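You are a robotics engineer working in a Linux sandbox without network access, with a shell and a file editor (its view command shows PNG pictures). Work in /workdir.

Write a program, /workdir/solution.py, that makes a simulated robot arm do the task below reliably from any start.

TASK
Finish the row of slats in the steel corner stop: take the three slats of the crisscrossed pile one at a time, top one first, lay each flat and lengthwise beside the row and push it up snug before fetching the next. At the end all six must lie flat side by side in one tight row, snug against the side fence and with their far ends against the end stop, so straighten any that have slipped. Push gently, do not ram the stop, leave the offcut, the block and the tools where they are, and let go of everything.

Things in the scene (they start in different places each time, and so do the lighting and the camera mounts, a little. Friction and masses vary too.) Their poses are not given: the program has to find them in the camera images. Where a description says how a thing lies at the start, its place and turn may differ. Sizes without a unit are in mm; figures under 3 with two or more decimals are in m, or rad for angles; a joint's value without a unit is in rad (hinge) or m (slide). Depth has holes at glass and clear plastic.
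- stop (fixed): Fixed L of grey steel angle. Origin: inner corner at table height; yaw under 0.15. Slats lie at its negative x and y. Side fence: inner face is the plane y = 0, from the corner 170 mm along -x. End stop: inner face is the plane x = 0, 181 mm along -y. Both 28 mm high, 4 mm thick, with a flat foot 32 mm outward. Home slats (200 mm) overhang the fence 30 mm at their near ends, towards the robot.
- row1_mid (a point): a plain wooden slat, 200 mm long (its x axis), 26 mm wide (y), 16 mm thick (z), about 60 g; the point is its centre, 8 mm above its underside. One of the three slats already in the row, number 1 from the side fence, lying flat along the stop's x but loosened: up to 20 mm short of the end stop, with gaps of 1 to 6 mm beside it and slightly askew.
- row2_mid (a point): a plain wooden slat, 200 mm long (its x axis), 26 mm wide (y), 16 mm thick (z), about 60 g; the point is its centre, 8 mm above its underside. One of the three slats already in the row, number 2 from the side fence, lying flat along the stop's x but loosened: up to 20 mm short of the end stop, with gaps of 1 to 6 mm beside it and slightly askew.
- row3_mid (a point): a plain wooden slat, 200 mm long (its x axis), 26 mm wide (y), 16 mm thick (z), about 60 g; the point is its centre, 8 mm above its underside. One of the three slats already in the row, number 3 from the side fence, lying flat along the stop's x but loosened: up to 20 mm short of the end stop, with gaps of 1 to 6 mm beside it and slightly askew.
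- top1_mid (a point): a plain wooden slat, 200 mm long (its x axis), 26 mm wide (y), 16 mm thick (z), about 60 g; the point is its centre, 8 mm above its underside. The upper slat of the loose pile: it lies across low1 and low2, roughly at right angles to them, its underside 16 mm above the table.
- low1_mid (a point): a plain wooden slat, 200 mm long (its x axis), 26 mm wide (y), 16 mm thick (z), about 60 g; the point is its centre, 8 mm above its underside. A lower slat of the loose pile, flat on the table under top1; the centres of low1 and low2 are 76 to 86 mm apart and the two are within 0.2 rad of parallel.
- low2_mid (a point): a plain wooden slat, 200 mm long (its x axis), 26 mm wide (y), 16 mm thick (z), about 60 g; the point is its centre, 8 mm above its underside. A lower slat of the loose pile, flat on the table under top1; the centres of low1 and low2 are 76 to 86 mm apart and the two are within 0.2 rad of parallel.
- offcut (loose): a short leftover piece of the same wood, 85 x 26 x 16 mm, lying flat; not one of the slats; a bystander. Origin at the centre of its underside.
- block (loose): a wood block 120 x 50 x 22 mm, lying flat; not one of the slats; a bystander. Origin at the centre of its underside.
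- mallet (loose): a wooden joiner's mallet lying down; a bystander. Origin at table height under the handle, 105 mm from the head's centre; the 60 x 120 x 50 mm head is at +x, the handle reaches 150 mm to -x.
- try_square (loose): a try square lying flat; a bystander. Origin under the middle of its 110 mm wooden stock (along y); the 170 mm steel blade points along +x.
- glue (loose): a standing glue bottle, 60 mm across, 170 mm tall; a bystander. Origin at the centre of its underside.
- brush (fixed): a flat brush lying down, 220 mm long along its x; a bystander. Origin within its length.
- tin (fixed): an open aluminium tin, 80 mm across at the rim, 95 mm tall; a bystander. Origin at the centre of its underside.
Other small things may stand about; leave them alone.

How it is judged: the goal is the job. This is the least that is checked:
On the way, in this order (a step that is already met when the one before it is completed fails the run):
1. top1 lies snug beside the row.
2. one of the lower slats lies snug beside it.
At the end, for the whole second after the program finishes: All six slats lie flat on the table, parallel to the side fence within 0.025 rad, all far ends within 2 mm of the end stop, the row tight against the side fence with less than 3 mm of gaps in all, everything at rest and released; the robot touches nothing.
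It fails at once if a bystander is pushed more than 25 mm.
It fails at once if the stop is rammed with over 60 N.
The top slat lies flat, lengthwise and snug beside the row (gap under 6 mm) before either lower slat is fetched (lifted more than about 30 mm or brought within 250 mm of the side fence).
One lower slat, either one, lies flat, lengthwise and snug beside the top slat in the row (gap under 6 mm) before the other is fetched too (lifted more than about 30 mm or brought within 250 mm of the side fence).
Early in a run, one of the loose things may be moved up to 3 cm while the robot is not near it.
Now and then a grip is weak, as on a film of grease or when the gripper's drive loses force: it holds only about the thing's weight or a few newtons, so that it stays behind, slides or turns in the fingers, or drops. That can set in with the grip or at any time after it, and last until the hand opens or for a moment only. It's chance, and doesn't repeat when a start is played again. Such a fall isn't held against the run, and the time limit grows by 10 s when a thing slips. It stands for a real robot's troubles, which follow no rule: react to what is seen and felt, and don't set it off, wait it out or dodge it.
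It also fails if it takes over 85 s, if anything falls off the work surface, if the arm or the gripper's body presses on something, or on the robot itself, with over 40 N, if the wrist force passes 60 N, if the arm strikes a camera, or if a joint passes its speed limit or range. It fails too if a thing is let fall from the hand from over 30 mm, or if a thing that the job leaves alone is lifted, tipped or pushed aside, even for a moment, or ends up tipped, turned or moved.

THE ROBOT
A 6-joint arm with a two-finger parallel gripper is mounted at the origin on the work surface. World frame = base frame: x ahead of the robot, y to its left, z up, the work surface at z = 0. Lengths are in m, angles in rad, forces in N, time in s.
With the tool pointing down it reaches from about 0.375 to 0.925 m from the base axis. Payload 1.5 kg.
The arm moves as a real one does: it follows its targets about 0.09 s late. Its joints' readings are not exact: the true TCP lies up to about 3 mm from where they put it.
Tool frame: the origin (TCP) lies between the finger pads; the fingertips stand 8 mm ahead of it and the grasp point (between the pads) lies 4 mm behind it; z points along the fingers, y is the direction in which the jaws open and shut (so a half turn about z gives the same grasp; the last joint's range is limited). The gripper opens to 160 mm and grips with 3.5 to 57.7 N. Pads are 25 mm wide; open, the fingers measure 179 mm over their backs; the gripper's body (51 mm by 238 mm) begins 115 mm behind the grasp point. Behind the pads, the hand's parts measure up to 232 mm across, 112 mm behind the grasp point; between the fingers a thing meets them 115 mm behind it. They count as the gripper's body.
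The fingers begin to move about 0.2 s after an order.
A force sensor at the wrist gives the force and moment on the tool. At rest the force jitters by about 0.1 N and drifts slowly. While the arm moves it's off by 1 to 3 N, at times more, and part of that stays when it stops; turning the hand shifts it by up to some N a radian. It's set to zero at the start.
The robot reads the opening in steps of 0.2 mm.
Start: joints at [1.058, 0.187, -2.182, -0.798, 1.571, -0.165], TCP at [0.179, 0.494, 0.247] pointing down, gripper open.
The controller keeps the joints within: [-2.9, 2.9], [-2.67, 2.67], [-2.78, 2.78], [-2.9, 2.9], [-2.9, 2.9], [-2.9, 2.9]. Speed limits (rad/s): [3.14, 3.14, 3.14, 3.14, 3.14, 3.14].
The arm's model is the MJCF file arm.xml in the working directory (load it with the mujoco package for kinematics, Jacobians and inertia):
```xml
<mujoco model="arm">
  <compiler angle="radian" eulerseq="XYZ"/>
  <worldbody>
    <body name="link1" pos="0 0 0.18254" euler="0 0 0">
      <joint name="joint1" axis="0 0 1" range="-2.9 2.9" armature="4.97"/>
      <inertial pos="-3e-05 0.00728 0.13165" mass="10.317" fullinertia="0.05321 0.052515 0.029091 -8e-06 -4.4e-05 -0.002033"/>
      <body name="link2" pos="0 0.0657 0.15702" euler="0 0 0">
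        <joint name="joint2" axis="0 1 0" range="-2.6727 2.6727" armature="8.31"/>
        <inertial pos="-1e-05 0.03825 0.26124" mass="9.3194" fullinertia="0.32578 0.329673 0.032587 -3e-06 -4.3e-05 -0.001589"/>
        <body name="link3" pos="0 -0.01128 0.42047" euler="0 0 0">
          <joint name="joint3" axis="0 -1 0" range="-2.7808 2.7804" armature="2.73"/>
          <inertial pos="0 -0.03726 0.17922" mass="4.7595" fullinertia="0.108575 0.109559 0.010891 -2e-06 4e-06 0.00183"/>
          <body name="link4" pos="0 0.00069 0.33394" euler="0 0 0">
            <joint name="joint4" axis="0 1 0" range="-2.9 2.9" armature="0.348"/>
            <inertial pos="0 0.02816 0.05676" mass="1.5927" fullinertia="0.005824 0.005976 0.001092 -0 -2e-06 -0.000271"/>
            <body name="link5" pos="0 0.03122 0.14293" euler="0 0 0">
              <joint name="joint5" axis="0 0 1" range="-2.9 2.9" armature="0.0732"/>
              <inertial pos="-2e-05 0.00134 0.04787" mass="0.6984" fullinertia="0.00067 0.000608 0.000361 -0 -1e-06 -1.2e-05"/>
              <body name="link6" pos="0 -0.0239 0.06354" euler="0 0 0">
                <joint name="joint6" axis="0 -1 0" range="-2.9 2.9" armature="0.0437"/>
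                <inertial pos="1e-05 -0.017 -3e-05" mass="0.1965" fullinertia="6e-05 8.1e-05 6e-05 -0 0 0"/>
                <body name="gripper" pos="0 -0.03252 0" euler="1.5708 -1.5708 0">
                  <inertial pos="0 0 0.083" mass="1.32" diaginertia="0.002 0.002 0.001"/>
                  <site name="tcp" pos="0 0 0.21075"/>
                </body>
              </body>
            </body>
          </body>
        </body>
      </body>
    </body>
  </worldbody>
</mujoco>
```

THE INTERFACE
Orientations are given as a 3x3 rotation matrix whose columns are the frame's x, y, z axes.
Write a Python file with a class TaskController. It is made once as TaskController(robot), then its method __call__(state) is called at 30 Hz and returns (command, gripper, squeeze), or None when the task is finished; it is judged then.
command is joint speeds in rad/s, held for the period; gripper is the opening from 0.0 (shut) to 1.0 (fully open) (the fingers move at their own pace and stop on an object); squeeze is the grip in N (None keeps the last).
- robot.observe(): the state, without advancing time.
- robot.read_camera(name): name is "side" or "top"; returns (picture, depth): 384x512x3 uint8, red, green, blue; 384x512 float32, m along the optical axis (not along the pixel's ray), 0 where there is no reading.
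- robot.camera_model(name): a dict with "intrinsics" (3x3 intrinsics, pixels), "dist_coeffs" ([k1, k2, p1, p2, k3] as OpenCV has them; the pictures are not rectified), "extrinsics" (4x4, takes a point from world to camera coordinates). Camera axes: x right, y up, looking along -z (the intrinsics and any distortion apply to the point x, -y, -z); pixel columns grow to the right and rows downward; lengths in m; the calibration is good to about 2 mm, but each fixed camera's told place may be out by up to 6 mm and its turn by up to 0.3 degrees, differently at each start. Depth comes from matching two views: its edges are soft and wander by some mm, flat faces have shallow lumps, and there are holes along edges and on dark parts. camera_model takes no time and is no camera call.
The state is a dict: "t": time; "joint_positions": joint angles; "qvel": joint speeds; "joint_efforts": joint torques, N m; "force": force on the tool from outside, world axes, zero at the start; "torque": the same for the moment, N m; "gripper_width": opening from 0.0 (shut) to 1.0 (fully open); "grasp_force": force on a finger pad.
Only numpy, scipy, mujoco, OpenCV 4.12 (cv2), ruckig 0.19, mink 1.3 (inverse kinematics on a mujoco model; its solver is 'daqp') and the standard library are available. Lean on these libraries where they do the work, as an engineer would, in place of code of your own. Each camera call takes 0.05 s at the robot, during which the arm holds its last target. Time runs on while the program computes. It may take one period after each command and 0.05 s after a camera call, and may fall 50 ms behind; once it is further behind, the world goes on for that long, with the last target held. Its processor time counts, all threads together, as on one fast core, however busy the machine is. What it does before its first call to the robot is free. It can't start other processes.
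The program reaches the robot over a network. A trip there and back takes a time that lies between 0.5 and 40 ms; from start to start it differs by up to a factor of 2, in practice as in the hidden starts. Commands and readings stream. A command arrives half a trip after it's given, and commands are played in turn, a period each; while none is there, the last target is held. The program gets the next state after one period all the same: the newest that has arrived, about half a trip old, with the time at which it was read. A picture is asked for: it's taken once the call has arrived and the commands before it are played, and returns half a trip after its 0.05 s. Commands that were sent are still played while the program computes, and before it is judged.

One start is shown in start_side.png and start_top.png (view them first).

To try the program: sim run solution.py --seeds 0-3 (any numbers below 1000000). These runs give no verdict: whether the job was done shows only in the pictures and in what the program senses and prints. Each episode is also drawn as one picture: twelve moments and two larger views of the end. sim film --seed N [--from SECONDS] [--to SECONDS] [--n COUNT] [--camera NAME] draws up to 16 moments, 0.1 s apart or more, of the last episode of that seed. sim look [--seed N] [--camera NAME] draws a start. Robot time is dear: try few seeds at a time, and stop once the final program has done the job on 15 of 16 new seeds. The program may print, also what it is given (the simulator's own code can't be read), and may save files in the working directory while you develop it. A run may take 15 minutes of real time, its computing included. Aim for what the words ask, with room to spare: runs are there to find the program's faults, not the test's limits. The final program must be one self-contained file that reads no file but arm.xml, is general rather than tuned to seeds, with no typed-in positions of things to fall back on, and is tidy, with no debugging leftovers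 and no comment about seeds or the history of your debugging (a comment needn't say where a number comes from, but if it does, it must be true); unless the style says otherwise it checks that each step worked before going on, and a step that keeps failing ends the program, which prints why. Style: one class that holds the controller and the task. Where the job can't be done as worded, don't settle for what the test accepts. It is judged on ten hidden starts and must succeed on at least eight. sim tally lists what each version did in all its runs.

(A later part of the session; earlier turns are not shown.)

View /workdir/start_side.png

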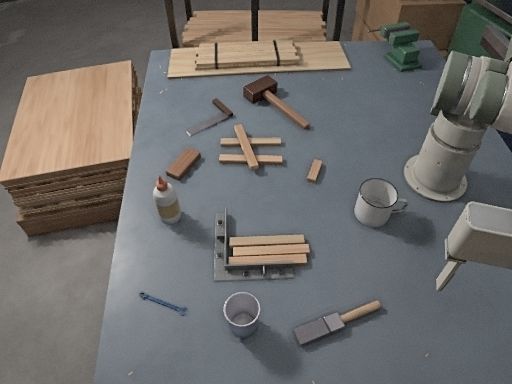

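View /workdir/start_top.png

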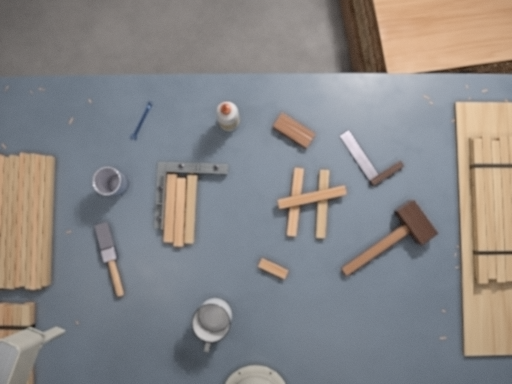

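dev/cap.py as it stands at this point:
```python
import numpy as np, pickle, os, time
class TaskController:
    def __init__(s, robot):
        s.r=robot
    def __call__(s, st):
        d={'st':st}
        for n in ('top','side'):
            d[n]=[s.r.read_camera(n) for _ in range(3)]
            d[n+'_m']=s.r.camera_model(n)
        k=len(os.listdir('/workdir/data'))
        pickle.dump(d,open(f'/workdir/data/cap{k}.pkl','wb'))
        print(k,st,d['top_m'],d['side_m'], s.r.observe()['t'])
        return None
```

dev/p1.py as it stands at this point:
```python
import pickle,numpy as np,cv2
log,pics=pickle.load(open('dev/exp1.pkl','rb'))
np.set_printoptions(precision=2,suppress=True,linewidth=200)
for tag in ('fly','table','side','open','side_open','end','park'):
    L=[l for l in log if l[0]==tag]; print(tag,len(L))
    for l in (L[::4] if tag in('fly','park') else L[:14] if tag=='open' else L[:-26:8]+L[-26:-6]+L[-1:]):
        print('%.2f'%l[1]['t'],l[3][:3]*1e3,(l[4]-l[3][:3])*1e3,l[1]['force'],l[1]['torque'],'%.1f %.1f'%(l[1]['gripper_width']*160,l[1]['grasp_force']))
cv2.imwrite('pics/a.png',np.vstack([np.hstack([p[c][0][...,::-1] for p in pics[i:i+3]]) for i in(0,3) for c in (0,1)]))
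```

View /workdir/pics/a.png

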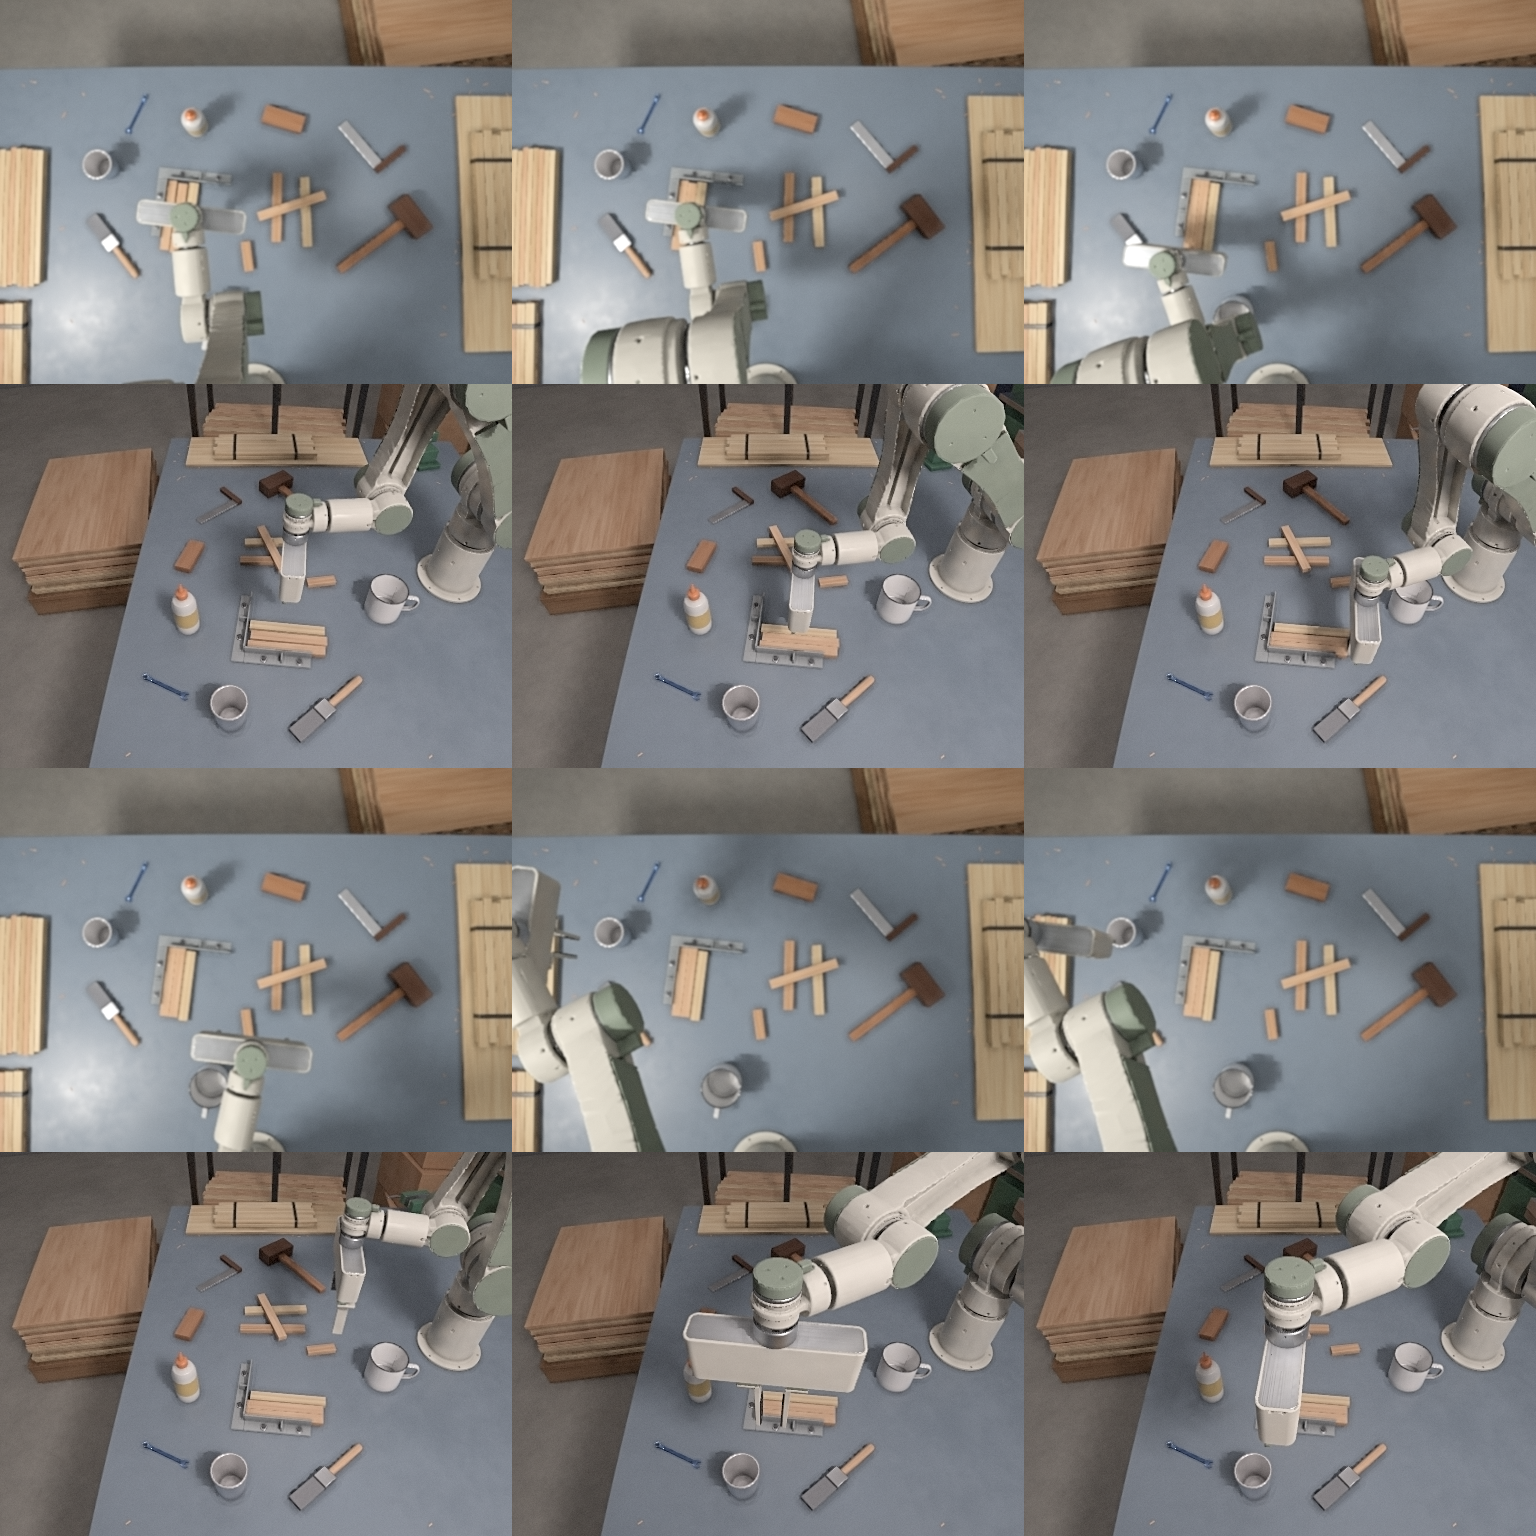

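```bash
cd /workdir; cat > solution.py <<'E'
"""Finish the row of slats in the steel corner stop.

The three slats of the row are pushed home first. Where they come to rest gives the stop's place
by touch, and seeing them there registers the top camera to the arm. Each slat of the pile is then
laid a finger's width beside the row, pushed up to it and along to the end stop, and checked.

Units are m, rad, N and s. A hand pose is (x, y, z, yaw) with the fingers pointing down and the
pads' width along yaw. A slat is (x, y, height of its underside, yaw). "Local" coordinates are
those of the stop, and lane i is the place of slat i + 1 from the side fence.
"""
import cv2
import mujoco
import numpy as np
from ruckig import InputParameter, Ruckig, Trajectory
from scipy import ndimage, optimize, signal
from scipy.spatial.transform import Rotation

DT = 1 / 30
LENGTH, WIDTH, THICK = 0.200, 0.026, 0.016
IN_ROW, TOTAL = 3, 6

# The hand.
FULL_OPENING, FINGER, PAD, TIP = 0.160, 0.0095, 0.025, 0.008
WORK_Z = TIP + 0.0055                   # TCP height over the underside of a slat being handled
HOP_Z = TIP + 0.036                     # fingertips clear of the slats and the stop
HOVER_Z = 0.075
PARK = np.array([0.375, 0.0, 0.22])     # drawn back, out of the top camera's way
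GRIP, YIELDING_GRIP = 15.0, 4.0         # an open finger gives way at twice the squeeze
RELEASE_OPENING = WIDTH + 0.010

# Motion.
FAST, CARRY, SLOW, PUSH, TOUCH = 0.38, 0.25, 0.028, 0.035, 0.012
ACCELERATION, JERK, BLEND_TIME = 1.3, 5.0, 0.25
TURN_RADIUS = 0.18                      # path length that a radian of yaw counts for
JOINT_SPEED = 2.6
SEATED_FORCE, BUMP_FORCE = 4.5, 8.0

# Laying and checking.
CARRY_HEIGHT = 0.038
SIDE_GAP, END_GAP = 0.020, 0.010        # room left when a slat is laid down
CAMERA_ERROR = 0.011                    # until the camera has been registered by touch
END_TOLERANCE, SIDE_TOLERANCE = 0.0012, 0.0020
ATTEMPTS = 5

# The top view is resampled to a map of the workspace at the height of a slat's upper face.
CELL = 0.002
MAP_ORIGIN, MAP_SHAPE = np.array([0.25, -0.54]), (320, 520)


class TaskController:
    """The task is a generator: it sets the hand's targets and yields once per period."""

    def __init__(self, robot):
        self.robot = robot
        self.model = mujoco.MjModel.from_xml_path("arm.xml")
        self.data = mujoco.MjData(self.model)
        self.planner = Ruckig(1)
        self.state = self.joints = self.pose = None
        self.opening, self.squeeze = RELEASE_OPENING, GRIP
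        self.camera = self.ray_drop = self.map_pixels = None
        self.warmth = self.wood = self.height = None
        self.shift = np.zeros(2)            # from where the camera sees a thing to where it is
        self.doubt = CAMERA_ERROR
        self.corner, self.yaw = None, 0.0   # the stop's frame
        self.steps = self.task()

    def __call__(self, state):
        self.state = state
        if self.joints is None:
            self.joints = np.array(state["joint_positions"])
            position, rotation = self.forward(self.joints)
            self.pose = np.r_[position, np.arctan2(rotation[1, 0], rotation[0, 0])]
        try:
            next(self.steps)
        except StopIteration:
            print("Done: six slats lie tight in the corner stop.")
            return None
        except RuntimeError as reason:
            print(f"Stopped: {reason}.")
            return None
        speeds = (self.inverse(self.pose) - self.joints) / DT
        speeds /= max(1.0, np.abs(speeds).max() / JOINT_SPEED)
        self.joints = self.joints + speeds * DT
        return speeds, self.opening / FULL_OPENING, self.squeeze

    # ------------------------------------------------------------------ task

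    def task(self):
        yield from self.look()
        yield from self.seat_first_slats()
        yield from self.straighten(IN_ROW)
        for count in range(IN_ROW, TOTAL):
            yield from self.add_slat(count)
            yield from self.straighten(count + 1)

    def seat_first_slats(self):
        """Push the loosened row home, and learn from it where the stop and the camera are."""
        for _ in range(ATTEMPTS):
            self.find_row()
            ends, side = self.near_ends(IN_ROW), self.outer_edge(IN_ROW).min()
            above = self.side_push_start(-LENGTH / 2, side)
            above[2] = HOVER_Z
            middle = self.to_world(-LENGTH / 2, side / 2)
            yield from self.move((above, FAST))
            if not (yield from self.has_changed(middle)):
                face = yield from self.push_side(-LENGTH / 2, side, IN_ROW)
                if face is not None:
                    self.corner = self.to_world(0, face + IN_ROW * WIDTH)
                    first = yield from self.push_ends(0, ends.min(), -LENGTH, self.doubt)
                    if first is not None:
                        second = yield from self.push_ends(1, ends.min(), first)
                        if second is not None and abs(second - first) < 2 * END_TOLERANCE:
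                            self.corner = self.to_world((first + second) / 2 + LENGTH, 0)
                            yield from self.survey()
                            self.register_camera()
                            return
            print("The row moved or did not seat; looking again.")
            yield from self.survey()
        raise RuntimeError("the first three slats would not seat in the stop")

    def add_slat(self, count):
        """Bring the next slat of the pile up to a row of `count`."""
        slats = self.find_slats(count)
        if len(slats) < TOTAL - count:
            raise RuntimeError(f"only {len(slats)} of {TOTAL - count} loose slats can be seen")
        if count == IN_ROW:
            slats.sort(key=lambda s: -s[2])
        else:
            slats.sort(key=lambda s: -self.to_local(s)[1])
        slat, waiting = slats[0], slats[1:]
        for _ in range(ATTEMPTS):
            if not self.is_beside_row(slat, count):
                slat = yield from self.fetch(slat, count)
            if slat is not None:
                x, y = self.to_local(slat)
                yield from self.push_side(x, y - WIDTH / 2, count + 1)
                yield from self.push_ends(count - 1, min(x - LENGTH / 2, -LENGTH), -LENGTH)
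            yield from self.survey()
            if self.lane_is_filled(count):
                return
            slat = self.find_again(count, waiting)
        raise RuntimeError(f"slat {count + 1} could not be brought to the row")

    def straighten(self, count):
        """Check a row of `count` in the latest view, and push home whatever is out of place."""
        for attempt in range(ATTEMPTS):
            ends, side = self.near_ends(count), self.outer_edge(count)
            short = [lane for lane in range(count) if ends[lane] < -LENGTH - END_TOLERANCE]
            slack = -count * WIDTH - side.min()
            print(f"Row of {count} at {self.state['t']:.1f} s: {1e3 * slack:.1f} mm slack, "
                  f"ends up to {1e3 * (-LENGTH - ends.min()):.1f} mm short.")
            if not short and slack < SIDE_TOLERANCE:
                return
            if attempt == ATTEMPTS - 1:
                raise RuntimeError(f"the row of {count} stays loose")
            if slack >= SIDE_TOLERANCE:
                yield from self.push_side(-LENGTH / 2, side.min(), count)
            while short:
                lane = min(short[0], count - 2)
                yield from self.push_ends(lane, ends.min(), -LENGTH)
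                short = [other for other in short if other > lane + 1]
            yield from self.survey()

    def fetch(self, slat, count):
        """Pick a slat up and lay it near the row. Returns where it lies, or None if unknown."""
        along, opening = self.choose_grasp(slat)
        yaw = self.yaw + self.axis_angle(slat[3] - self.yaw)
        grasp = np.r_[slat[:2] + along * self.direction(slat[3]), slat[2] + WORK_Z, yaw]
        along *= np.cos(yaw - slat[3])
        self.opening, self.squeeze = opening, GRIP
        yield from self.move((self.at_height(grasp, slat[2] + HOVER_Z), FAST))
        if (yield from self.has_changed(slat[:2])):
            print("Something moved near the slat; looking again.")
            return None
        if (yield from self.lower(grasp, self.force_guard([0, 0, -1], BUMP_FORCE))):
            print("The fingers met something on the way down.")
            return None
        yield from self.close()
        if not self.is_holding():
            print(f"The jaws shut to {1e3 * self.jaw_gap():.1f} mm, not on a flat slat.")
            yield from self.release(opening)
            return None

        x, y = -LENGTH / 2 - END_GAP, -(count + 0.5) * WIDTH - SIDE_GAP
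        place = self.hand_pose(x + along, y, WORK_Z + 0.0005)
        carry_z = WORK_Z + max(CARRY_HEIGHT, slat[2] + THICK)
        yield from self.move((self.at_height(grasp, carry_z), CARRY),
                             (self.at_height(place, carry_z), CARRY),
                             stop=lambda: not self.is_holding())
        blocked = False
        if self.is_holding():
            bump = self.force_guard([0, 0, -1], BUMP_FORCE)
            blocked = yield from self.lower(place, lambda: bump() or not self.is_holding())
        if not self.is_holding():
            print(f"The slat slipped out of the fingers at {self.state['t']:.1f} s.")
            yield from self.release(opening)
            return None
        yield from self.release(RELEASE_OPENING)
        if blocked and self.pose[2] > place[2] + 0.005:
            print("The slat touched down early; looking at how it lies.")
            return None
        return np.r_[self.to_world(x, y), 0.0, self.yaw]

    def side_push_start(self, x, side):
        reach = RELEASE_OPENING / 2 + FINGER
        return self.hand_pose(x, side - reach - 0.008 - self.doubt, WORK_Z)

    def push_side(self, x, side, count):
        """Press the outer face at local (x, side) towards the fence with the back of a finger.

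        The jaws are open and squeeze lightly, so the finger gives way when the row is tight.
        Returns the local y at which the row stood firm, or None.
        """
        self.opening, self.squeeze = RELEASE_OPENING, YIELDING_GRIP
        if (yield from self.hop(self.side_push_start(x, side))):
            return None
        y = -count * WIDTH - RELEASE_OPENING / 2 - FINGER + 0.010 + 2 * self.doubt
        firm = self.force_guard([*self.direction(self.yaw + np.pi / 2), 0], SEATED_FORCE)
        seated = yield from self.move(
            (self.hand_pose(x, y, WORK_Z), PUSH),
            stop=lambda: firm() or self.jaw_gap() < RELEASE_OPENING - 0.002)
        yield from self.wait(0.15)
        y = self.to_local(self.tcp())[1]
        face = y + self.jaw_gap() / 2 + FINGER
        back = face - RELEASE_OPENING / 2 - FINGER - 0.004
        yield from self.move((self.hand_pose(x, back, WORK_Z), FAST))
        return face if seated else None

    def push_ends(self, lane, start, home, doubt=0.0):
        """Push the slats of `lane` and the next lane to the end stop, a finger on each.

        Their near ends lie at local x >= start and are expected to stop at `home`, give or take
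        `doubt`. Returns the local x at which they stood firm, or None.
        """
        def behind(x):
            return self.hand_pose(x - PAD / 2, -(lane + 1) * WIDTH, WORK_Z)

        self.opening, self.squeeze = WIDTH - FINGER, GRIP
        if (yield from self.hop(behind(start - 0.009 - self.doubt))):
            return None
        firm = self.force_guard([*self.direction(self.yaw), 0], SEATED_FORCE)
        seated = yield from self.move((behind(home - 0.004 - doubt), PUSH),
                                      (behind(home + 0.008 + 3 * doubt), TOUCH), stop=firm)
        end = self.to_local(self.tcp())[0] + PAD / 2
        yield from self.move((behind(end - 0.004), FAST))
        return end if seated else None

    def survey(self):
        """Draw the arm back and look at the whole scene."""
        clear = self.at_height(self.pose, max(self.pose[2], HOP_Z + THICK))
        yield from self.move((clear, FAST), (np.r_[PARK, self.yaw], FAST))
        yield from self.look()

    # ---------------------------------------------------------------- motion

    def move(self, *legs, stop=None):
        """Run through (pose, speed) legs, each a straight line that blends into the next.

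        Returns True if `stop` cut the move short.
        """
        origin, previous, plan, begin, finish = self.pose, self.pose, [], 0.0, 0.0
        for pose, speed in legs:
            step = pose - previous
            length = np.linalg.norm(step * [1, 1, 1, TURN_RADIUS])
            if length < 1e-4:
                continue
            request, profile = InputParameter(1), Trajectory(1)
            request.current_position, request.target_position = [0.0], [length]
            request.max_velocity = [speed]
            request.max_acceleration, request.max_jerk = [ACCELERATION], [JERK]
            self.planner.calculate(request, profile)
            # A leg's ramp lasts this long; blending for longer would add up the legs' speeds.
            ramp = min(2 * np.sqrt(speed / JERK), profile.duration / 2)
            if plan:
                begin = finish - min(BLEND_TIME, max(ramp, plan[-1][3]))
            plan.append((begin, profile, step / length, ramp))
            previous, finish = pose, max(finish, begin + profile.duration)
        for time in np.arange(DT, finish + DT, DT):
            self.pose = origin + sum(
                unit * profile.at_time(np.clip(time - begin, 0, profile.duration))[0][0]
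                for begin, profile, unit, _ in plan)
            yield
            if stop is not None and stop():
                return True
        return False

    def hop(self, pose):
        """Step over the slats to `pose`. Returns True if the fingers came down on something."""
        bump = self.force_guard([0, 0, -1], BUMP_FORCE)
        bumped = yield from self.move((self.at_height(self.pose, max(self.pose[2], HOP_Z)), FAST),
                                      (self.at_height(pose, HOP_Z), FAST), (pose, CARRY), stop=bump)
        if bumped:
            print("The fingers met something on the way down.")
            yield from self.recoil()
        yield from self.wait(0.15)
        return bumped

    def lower(self, pose, stop):
        """Go down to `pose`, slowly over the height of a slat. Returns True if `stop` ended it."""
        stopped = yield from self.move((self.at_height(pose, pose[2] + THICK), CARRY),
                                       (pose, SLOW), stop=stop)
        if stopped:
            yield from self.recoil()
        return stopped

    def recoil(self):
        """Put the target just above the hand, which lags behind it, to take the load off."""
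        self.pose = self.at_height(self.pose, self.tcp()[2] + 0.002)
        yield

    def wait(self, seconds):
        for _ in range(round(seconds / DT)):
            yield

    def close(self):
        self.opening = 0.0
        yield from self.wait(0.3)
        for _ in range(round(1.0 / DT)):
            gap = self.jaw_gap()
            yield from self.wait(2 * DT)
            if gap - self.jaw_gap() < 0.0003 and gap < RELEASE_OPENING:
                return

    def release(self, opening):
        self.opening = opening
        for _ in range(round(1.0 / DT)):
            yield
            if self.jaw_gap() > opening - 0.004:
                return

    def force_guard(self, direction, limit):
        """A test for a resistance along `direction` that exceeds the present one by `limit`."""
        zero = np.array(self.state["force"])
        return lambda: np.dot(zero - self.state["force"], direction) > limit

    def jaw_gap(self):
        return self.state["gripper_width"] * FULL_OPENING

    def is_holding(self):
        return abs(self.jaw_gap() - WIDTH) < 0.003

    def tcp(self):
        return self.forward(self.state["joint_positions"])[0]

    def forward(self, joints):
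        self.data.qpos[:] = joints
        mujoco.mj_kinematics(self.model, self.data)
        site = self.data.site("tcp")
        return site.xpos.copy(), site.xmat.reshape(3, 3).copy()

    def inverse(self, pose):
        """Newton steps from the present joint targets to a nearby hand pose."""
        cos, sin = self.direction(pose[3])
        goal = np.array([[cos, sin, 0], [sin, -cos, 0], [0, 0, -1]])
        joints, jacobian = self.joints, np.zeros((6, 6))
        for _ in range(3):
            position, rotation = self.forward(joints)
            mujoco.mj_comPos(self.model, self.data)
            mujoco.mj_jacSite(self.model, self.data, jacobian[:3], jacobian[3:], 0)
            error = np.r_[pose[:3] - position, Rotation.from_matrix(goal @ rotation.T).as_rotvec()]
            joints = joints + np.linalg.solve(jacobian, error)
        return np.clip(joints, *(self.model.jnt_range + [0.02, -0.02]).T)

    # -------------------------------------------------------------- geometry

    @staticmethod
    def direction(yaw):
        return np.array([np.cos(yaw), np.sin(yaw)])

    @staticmethod
    def axis_angle(angle):
        """An undirected line's angle, within a quarter turn of zero."""
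        return (angle + np.pi / 2) % np.pi - np.pi / 2

    @staticmethod
    def at_height(pose, z):
        return np.r_[pose[:2], z, pose[3]]

    def points(self, origin, yaw, x, y):
        """World points at (x, y), which broadcast, in the frame at `origin` turned by `yaw`."""
        return (origin[:2] + np.multiply.outer(x, self.direction(yaw))
                + np.multiply.outer(y, self.direction(yaw + np.pi / 2)))

    def to_world(self, x, y):
        return self.points(self.corner, self.yaw, x, y)

    def to_local(self, point):
        offset = point[..., :2] - self.corner
        return offset @ self.direction(self.yaw), offset @ self.direction(self.yaw + np.pi / 2)

    def hand_pose(self, x, y, z):
        return np.r_[self.to_world(x, y), z, self.yaw]

    # ---------------------------------------------------------------- vision

    def look(self, frames=3):
        """Map the scene from the top camera: red minus blue, what is wood, and height."""
        yield from self.wait(0.1)
        pictures, depths = zip(*(self.robot.read_camera("top") for _ in range(frames)))
        picture, depths = np.mean(pictures, 0, dtype=np.float32), np.array(depths)
        readings = np.count_nonzero(depths, axis=0)
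        depth = depths.sum(0) / np.maximum(readings, 1)
        if self.camera is None:
            self.level_camera(depth)
        depth = cv2.medianBlur(depth.astype(np.float32), 3)
        # A hole comes out as high as the camera, so it counts as hidden.
        height = (self.camera[2] - depth * self.ray_drop).astype(np.float32)
        self.height = cv2.remap(height, *self.map_pixels, cv2.INTER_LINEAR)
        red, _, blue = cv2.split(cv2.remap(picture, *self.map_pixels, cv2.INTER_CUBIC))
        self.warmth = red - blue
        chroma = cv2.GaussianBlur(self.warmth / (red + blue + 20), (0, 0), 0.7)
        table = np.median(chroma)
        self.wood = chroma > table + 0.5 * (np.percentile(chroma, 97) - table)
        yield
        # The arm is at rest and free, so its readings show where its targets really are.
        self.joints = np.array(self.state["joint_positions"])

    def level_camera(self, depth):
        """Correct the camera's height and tilt so that the table lies at z = 0."""
        model = self.robot.camera_model("top")
        matrix, distortion = np.array(model["intrinsics"]), np.array(model["dist_coeffs"])
        extrinsics = np.array(model["extrinsics"])
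        centre = -extrinsics[:3, :3].T @ extrinsics[:3, 3]
        to_optical = np.diag([1.0, -1.0, -1.0]) @ extrinsics[:3, :3]
        pixels = np.indices(depth.shape, dtype=float)[::-1].reshape(2, -1).T
        rays = cv2.undistortPoints(pixels[:, None].copy(), matrix, distortion)[:, 0]
        rays = np.c_[rays, np.ones(len(rays))]
        cloud = (rays * depth.reshape(-1, 1))[::7] @ to_optical
        cells = (cloud[:, :2] + centre[:2] - MAP_ORIGIN) / CELL
        cloud = cloud[np.all((cells > 0) & (cells < MAP_SHAPE), axis=1)]
        design = np.c_[cloud[:, :2], np.ones(len(cloud))]
        plane = np.array([0, 0, np.median(cloud[:, 2])])
        for band in (0.012, 0.006, 0.005, 0.005):
            table = np.abs(design @ plane - cloud[:, 2]) < band
            plane = np.linalg.lstsq(design[table], cloud[table, 2], rcond=None)[0]
        to_optical = to_optical @ Rotation.from_rotvec([plane[1], -plane[0], 0]).as_matrix()
        self.camera = np.r_[centre[:2], -plane[2]]
        self.ray_drop = -(rays @ to_optical[:, 2]).reshape(depth.shape)
        grid = np.dstack([self.cell_points(), np.full(MAP_SHAPE, THICK)]).reshape(-1, 3)
        pixels = cv2.projectPoints((grid - self.camera) @ to_optical.T, np.zeros(3), np.zeros(3),
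                                   matrix, distortion)[0].reshape(*MAP_SHAPE, 2)
        self.map_pixels = cv2.split(pixels.astype(np.float32))

    def cell_points(self):
        return np.moveaxis(np.indices(MAP_SHAPE), 0, -1) * CELL + MAP_ORIGIN + self.shift

    def sample(self, image, points):
        cells = np.moveaxis((points - self.shift - MAP_ORIGIN) / CELL, -1, 0)
        return ndimage.map_coordinates(image, cells, output=float, order=1, mode="nearest")

    def has_changed(self, centre):
        """Look again: has any wood around `centre` moved, as far as the arm lets it be seen?"""
        before, hidden = self.wood, self.height > 0.06
        yield from self.look(frames=2)
        hidden = ndimage.maximum_filter(hidden | (self.height > 0.06), 13)
        near = np.linalg.norm(self.cell_points() - centre, axis=-1) < 0.13
        changed = ndimage.minimum_filter((before != self.wood) & near & ~hidden, 3)
        return changed.sum() > 12

    def edge(self, scan, points):
        """Where wood first begins along `scan`; `points` has a band of samples for each step."""
        profile = self.sample(self.warmth, points).mean(axis=1)
        rise = ndimage.gaussian_filter1d(profile, 0.002 / abs(scan[1] - scan[0]), order=1)
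        peaks = signal.find_peaks(rise, height=0.5 * rise.max())[0]
        return scan[peaks[0] if len(peaks) else 0]

    def near_ends(self, count):
        """Local x of the near end of each slat in the row."""
        scan = np.arange(-0.055, 0.03, 0.0001) - LENGTH
        band = np.linspace(-0.006, 0.006, 7)
        return np.array([self.edge(scan, self.to_world(scan[:, None], band - (i + 0.5) * WIDTH))
                         for i in range(count)])

    def outer_edge(self, count):
        """Local y of the row's outer face, a sixth of the length from its near and far ends."""
        scan = np.arange(-0.05, 0.02, 0.0001) - count * WIDTH
        band = np.linspace(-0.015, 0.015, 11)
        seen = np.array([self.edge(scan, self.to_world(x + band, scan[:, None]))
                         for x in (-LENGTH * 5 / 6, -LENGTH / 6)])
        # A side face turned to the camera widens the outline by about half of what shows of it.
        facing = np.maximum(seen - self.to_local(self.camera + np.r_[self.shift, 0])[1], 0)
        return seen + facing * THICK / 2 / self.camera[2]

    def find_row(self):
        """Guess the stop's frame from the one patch of wood that is the size of three slats."""
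        labels, _ = ndimage.label(ndimage.binary_closing(self.wood, np.ones((5, 5))))
        cells, best = self.cell_points(), None
        for label in np.flatnonzero(np.bincount(labels.ravel()) * CELL ** 2 > LENGTH * WIDTH)[1:]:
            patch = cells[labels == label]
            sides = sorted(cv2.minAreaRect(patch.astype(np.float32))[1])
            fill = len(patch) * CELL ** 2 / (sides[0] * sides[1])
            misfit = abs(sides[0] - 3.3 * WIDTH) + abs(sides[1] - 1.05 * LENGTH) + 0.1 * (1 - fill)
            if misfit < 0.1 and (best is None or misfit < best[0]):
                best = misfit, patch
        if best is None:
            raise RuntimeError("the row of three slats cannot be seen")
        patch = best[1]
        box = cv2.boxPoints(cv2.minAreaRect(patch.astype(np.float32)))
        long_side = max(box[1] - box[0], box[2] - box[1], key=np.linalg.norm)
        self.corner = np.zeros(2)
        self.yaw = self.axis_angle(float(np.arctan2(long_side[1], long_side[0])))
        self.corner = self.to_world(*np.percentile(self.to_local(patch), 99.5, axis=1))
        self.align_to_outer_edge()

    def align_to_outer_edge(self):
        """Turn the stop's frame about the middle of the first three slats to lie along them."""
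        near, far = self.outer_edge(IN_ROW)
        middle = self.to_world(-LENGTH / 2, -IN_ROW * WIDTH / 2)
        self.yaw += np.arctan2(far - near, LENGTH * 2 / 3)
        self.corner = self.points(middle, self.yaw, LENGTH / 2, IN_ROW * WIDTH / 2)

    def register_camera(self):
        """Shift the map so that the seated row is seen where it was felt."""
        for _ in range(2):
            self.align_to_outer_edge()
            self.shift = self.points(self.shift, self.yaw, 0.0,
                                     -IN_ROW * WIDTH - self.outer_edge(IN_ROW).mean())
            self.shift = self.points(self.shift, self.yaw,
                                     -LENGTH - np.median(self.near_ends(IN_ROW)), 0.0)
        if np.linalg.norm(self.shift) > 2 * CAMERA_ERROR:
            raise RuntimeError("the row is not seen where it was felt")
        self.doubt = 0.0

    def lane_is_filled(self, lane):
        points = self.to_world(np.linspace(-0.9, -0.15, 30)[:, None] * LENGTH,
                               np.linspace(-0.007, 0.007, 5) - (lane + 0.5) * WIDTH)
        return (self.sample(self.wood, points).mean() > 0.93
                and np.median(self.sample(self.height, points)) < 1.35 * THICK)

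    def loose_wood(self, count):
        """The wood that could be a loose slat: not the row, the mallet or stock at the sides."""
        x, y = self.to_local(self.cell_points())
        row = (x > -LENGTH - 0.025) & (x < 0.005) & (y > -count * WIDTH - 0.002) & (y < 0.005)
        wood = self.wood & ~(row & (self.height < 1.5 * THICK))
        labels, number = ndimage.label(wood)
        tall = np.bincount(labels[self.height > 2.6 * THICK], minlength=number + 1)
        other = tall * CELL ** 2 > 0.003
        other[labels[:, [0, -1]]] = True
        return wood & ~other[labels]

    def find_slats(self, count):
        """The slats outside a row of `count`, found by matching a slat's outline at all turns."""
        wood = self.loose_wood(count).astype(np.float32)
        cell = 2 * CELL
        coarse = cv2.resize(wood, None, fx=0.5, fy=0.5, interpolation=cv2.INTER_AREA)
        u, v = (np.indices((61, 61)) - 30) * cell
        matches = []
        for yaw in np.arange(0, np.pi, np.pi / 48):
            along = np.abs(u * np.cos(yaw) + v * np.sin(yaw)) - LENGTH / 2
            across = np.abs(v * np.cos(yaw) - u * np.sin(yaw)) - WIDTH / 2
            body = (along < 0) & (across < -0.003)
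            flanks = (along < 0) & (across > 0.003) & (across < 0.011)
            tips = (along > 0) & (along < 0.012) & (across < 0)
            kernel = body / body.sum() - 0.6 * flanks / flanks.sum() - 0.2 * tips / tips.sum()
            score = cv2.filter2D(coarse, -1, kernel, borderType=cv2.BORDER_CONSTANT)
            peaks = (score > 0.5) & (score == cv2.dilate(score, np.ones((5, 5))))
            matches += [(score[i, j], i, j, yaw) for i, j in np.argwhere(peaks)]
        slats = []
        for _, i, j, yaw in sorted(matches, reverse=True):
            centre = np.array([i, j]) * cell + CELL / 2 + MAP_ORIGIN + self.shift
            spine = self.points(centre, yaw, np.linspace(-0.48, 0.48, 25) * LENGTH, 0.0)
            shared = sum(np.abs((spine - s[:2]) @ self.direction(s[3] + np.pi / 2)) < 0.6 * WIDTH
                         for s in slats)
            if np.mean(shared) < 0.6 and self.sample(wood, spine).mean() > 0.85:
                slats.append(self.fit_slat(centre, yaw))
            if len(slats) == TOTAL - count:
                break
        return slats

    def fit_slat(self, centre, yaw):
        """Refine a match on the slat's edges, and measure how high it lies."""
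        stations = np.linspace(-0.47, 0.47, 32) * LENGTH
        tip = np.linspace(-0.3, 0.3, 8) * WIDTH

        def outline(margin):
            x = np.r_[stations, np.full(len(tip), LENGTH / 2 + margin)]
            y = np.r_[np.full(len(stations), WIDTH / 2 + margin), tip]
            return np.r_[x, -x], np.r_[y, -y]

        inside, outside = outline(-0.003), outline(0.003)

        def misfit(step):
            frame = centre + step[:2], yaw + step[2] / (LENGTH / 2)
            return (self.sample(self.warmth, self.points(*frame, *outside))
                    - self.sample(self.warmth, self.points(*frame, *inside))).mean()

        step = optimize.minimize(misfit, np.zeros(3), method="Nelder-Mead", options={
            "initial_simplex": 0.003 * np.eye(4, 3), "xatol": 1e-4, "fatol": 0.05}).x
        centre, yaw = centre + step[:2], yaw + step[2] / (LENGTH / 2)
        spine = self.points(centre, yaw, stations[:, None], np.array([-0.003, 0.0, 0.003]))
        base = np.median(self.sample(self.height, spine)) - THICK
        layer = max(round(base / THICK), 0) * THICK
        if base < layer + 0.004 and (layer == 0 or base > layer - 0.005):
            base = layer
        below_camera = self.camera[:2] + self.shift
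        centre = centre + (below_camera - centre) * (base - THICK / 4) / self.camera[2]
        return np.r_[centre, base, yaw]

    def find_again(self, count, waiting):
        """The slat being fetched: the one left over when those still waiting are accounted for."""
        slats = self.find_slats(count)
        if len(slats) <= len(waiting):
            raise RuntimeError("the slat being fetched cannot be seen")
        if not waiting:
            return slats[0]
        distance = [[np.linalg.norm(s[:3] - w[:3]) + abs(self.axis_angle(s[3] - w[3])) * LENGTH / 2
                     for s in slats] for w in waiting]
        taken = optimize.linear_sum_assignment(distance)[1]
        return next(slat for i, slat in enumerate(slats) if i not in taken)

    def is_beside_row(self, slat, count):
        """Does the slat lie so that pushing alone will bring it home?"""
        x, y = self.to_local(slat)
        return (slat[2] == 0 and abs(self.axis_angle(slat[3] - self.yaw)) < 0.2
                and -0.035 < x + LENGTH / 2 < 0.002
                and -0.035 < y + (count + 0.5) * WIDTH < 0.004)

    def choose_grasp(self, slat):
        """The place along a slat, nearest its middle, and the opening that leave the fingers room."""
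        x = np.linspace(-1, 1, 9)[:, None] * (PAD / 2 + 0.004)
        height = cv2.blur(self.height, (3, 3))
        for along in (0.0, 0.02, -0.02, 0.04, -0.04, 0.06, -0.06, 0.08, -0.08):
            for opening in (0.056, 0.044, 0.038):
                y = opening / 2 + np.linspace(0.002, FINGER + 0.002, 4)
                fingers = self.points(slat, slat[3], along + x, np.r_[y, -y])
                if self.sample(height, fingers).max() < slat[2] + 0.010:
                    return along, opening
        raise RuntimeError("there is no room for the fingers beside the slat")
E
cat > dev/offline.py <<'E'
import sys,pickle,time,numpy as np,cv2,glob
sys.path.insert(0,'.')
import solution as S
np.set_printoptions(precision=4,suppress=True,linewidth=200)
class R:
    def __init__(s,d): s.d=d;s.i=0
    def read_camera(s,n): s.i+=1; return s.d[n][s.i%3]
    def camera_model(s,n): return s.d[n+'_m']
ims=[]
for k in range(8):
    d=pickle.load(open(f'data/cap{k}.pkl','rb')); c=S.TaskController(R(d)); c.state=d['st']
    t=time.process_time(); list(c.look()); t1=time.process_time(); c.find_row(); t2=time.process_time(); sl=c.find_slats(3); t3=time.process_time()
    print(k,'t %.2f %.2f %.2f'%(t1-t,t2-t1,t3-t2),'tab',np.median(c.height[:,:260]).round(4),np.median(c.height[:,260:]).round(4),c.corner,round(c.yaw,3),c.near_ends(3),c.outer_edge(3),[c.lane_is_filled(i) for i in range(4)])
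    im=np.dstack([c.wood*120,c.wood*120,np.clip(c.warmth+40,0,255)]).astype(np.uint8)
    for s in sl:
        sp=c.points(s,s[3],np.linspace(-.094,.094,32),0.)
        print('    ',s,np.median(c.sample(c.height,sp)).round(4),c.choose_grasp(s))
        p=c.points(s,s[3],np.array([-1,1,1,-1])*.1,np.array([-1,-1,1,1])*.013)
        cv2.polylines(im,[(((p-S.MAP_ORIGIN)/S.CELL)[:,::-1]*16).astype(np.int32)],True,(0,255,0),1,cv2.LINE_AA,4)
    p=c.to_world(np.array([-.2,0,0]),np.array([0,0,-.181]))
    cv2.polylines(im,[(((p-S.MAP_ORIGIN)/S.CELL)[:,::-1]*16).astype(np.int32)],False,(255,255,0),1,cv2.LINE_AA,4)
    ims.append(im[::-1,::-1])
ims.append(ims[0]*0)
cv2.imwrite('pics/a.png',np.vstack([np.hstack(ims[i:i+3]) for i in (0,3,6)]))
E
python dev/offline.py
```

View /workdir/pics/a.png

```text
0 t 1.83 0.03 0.97 tab 0.0004 0.0003 [0.632 0.245] -0.132 [-0.2024 -0.2061 -0.2034] [-0.0927 -0.0928] [np.True_, np.True_, np.True_, np.False_]
     [ 0.5352 -0.1524  0.      0.0309] 0.0157 (-0.02, 0.056)
     [ 0.5491 -0.0696  0.      3.1155] 0.0147 (-0.04, 0.044)
Traceback (most recent call last):
  File "/workdir/dev/offline.py", line 17, in <module>
    print('    ',s,np.median(c.sample(c.height,sp)).round(4),c.choose_grasp(s))
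                                                             ~~~~~~~~~~~~~~^^^
  File "/workdir/solution.py", line 628, in choose_grasp
    raise RuntimeError("there is no room for the fingers beside the slat")
RuntimeError: there is no room for the fingers beside the slat
```

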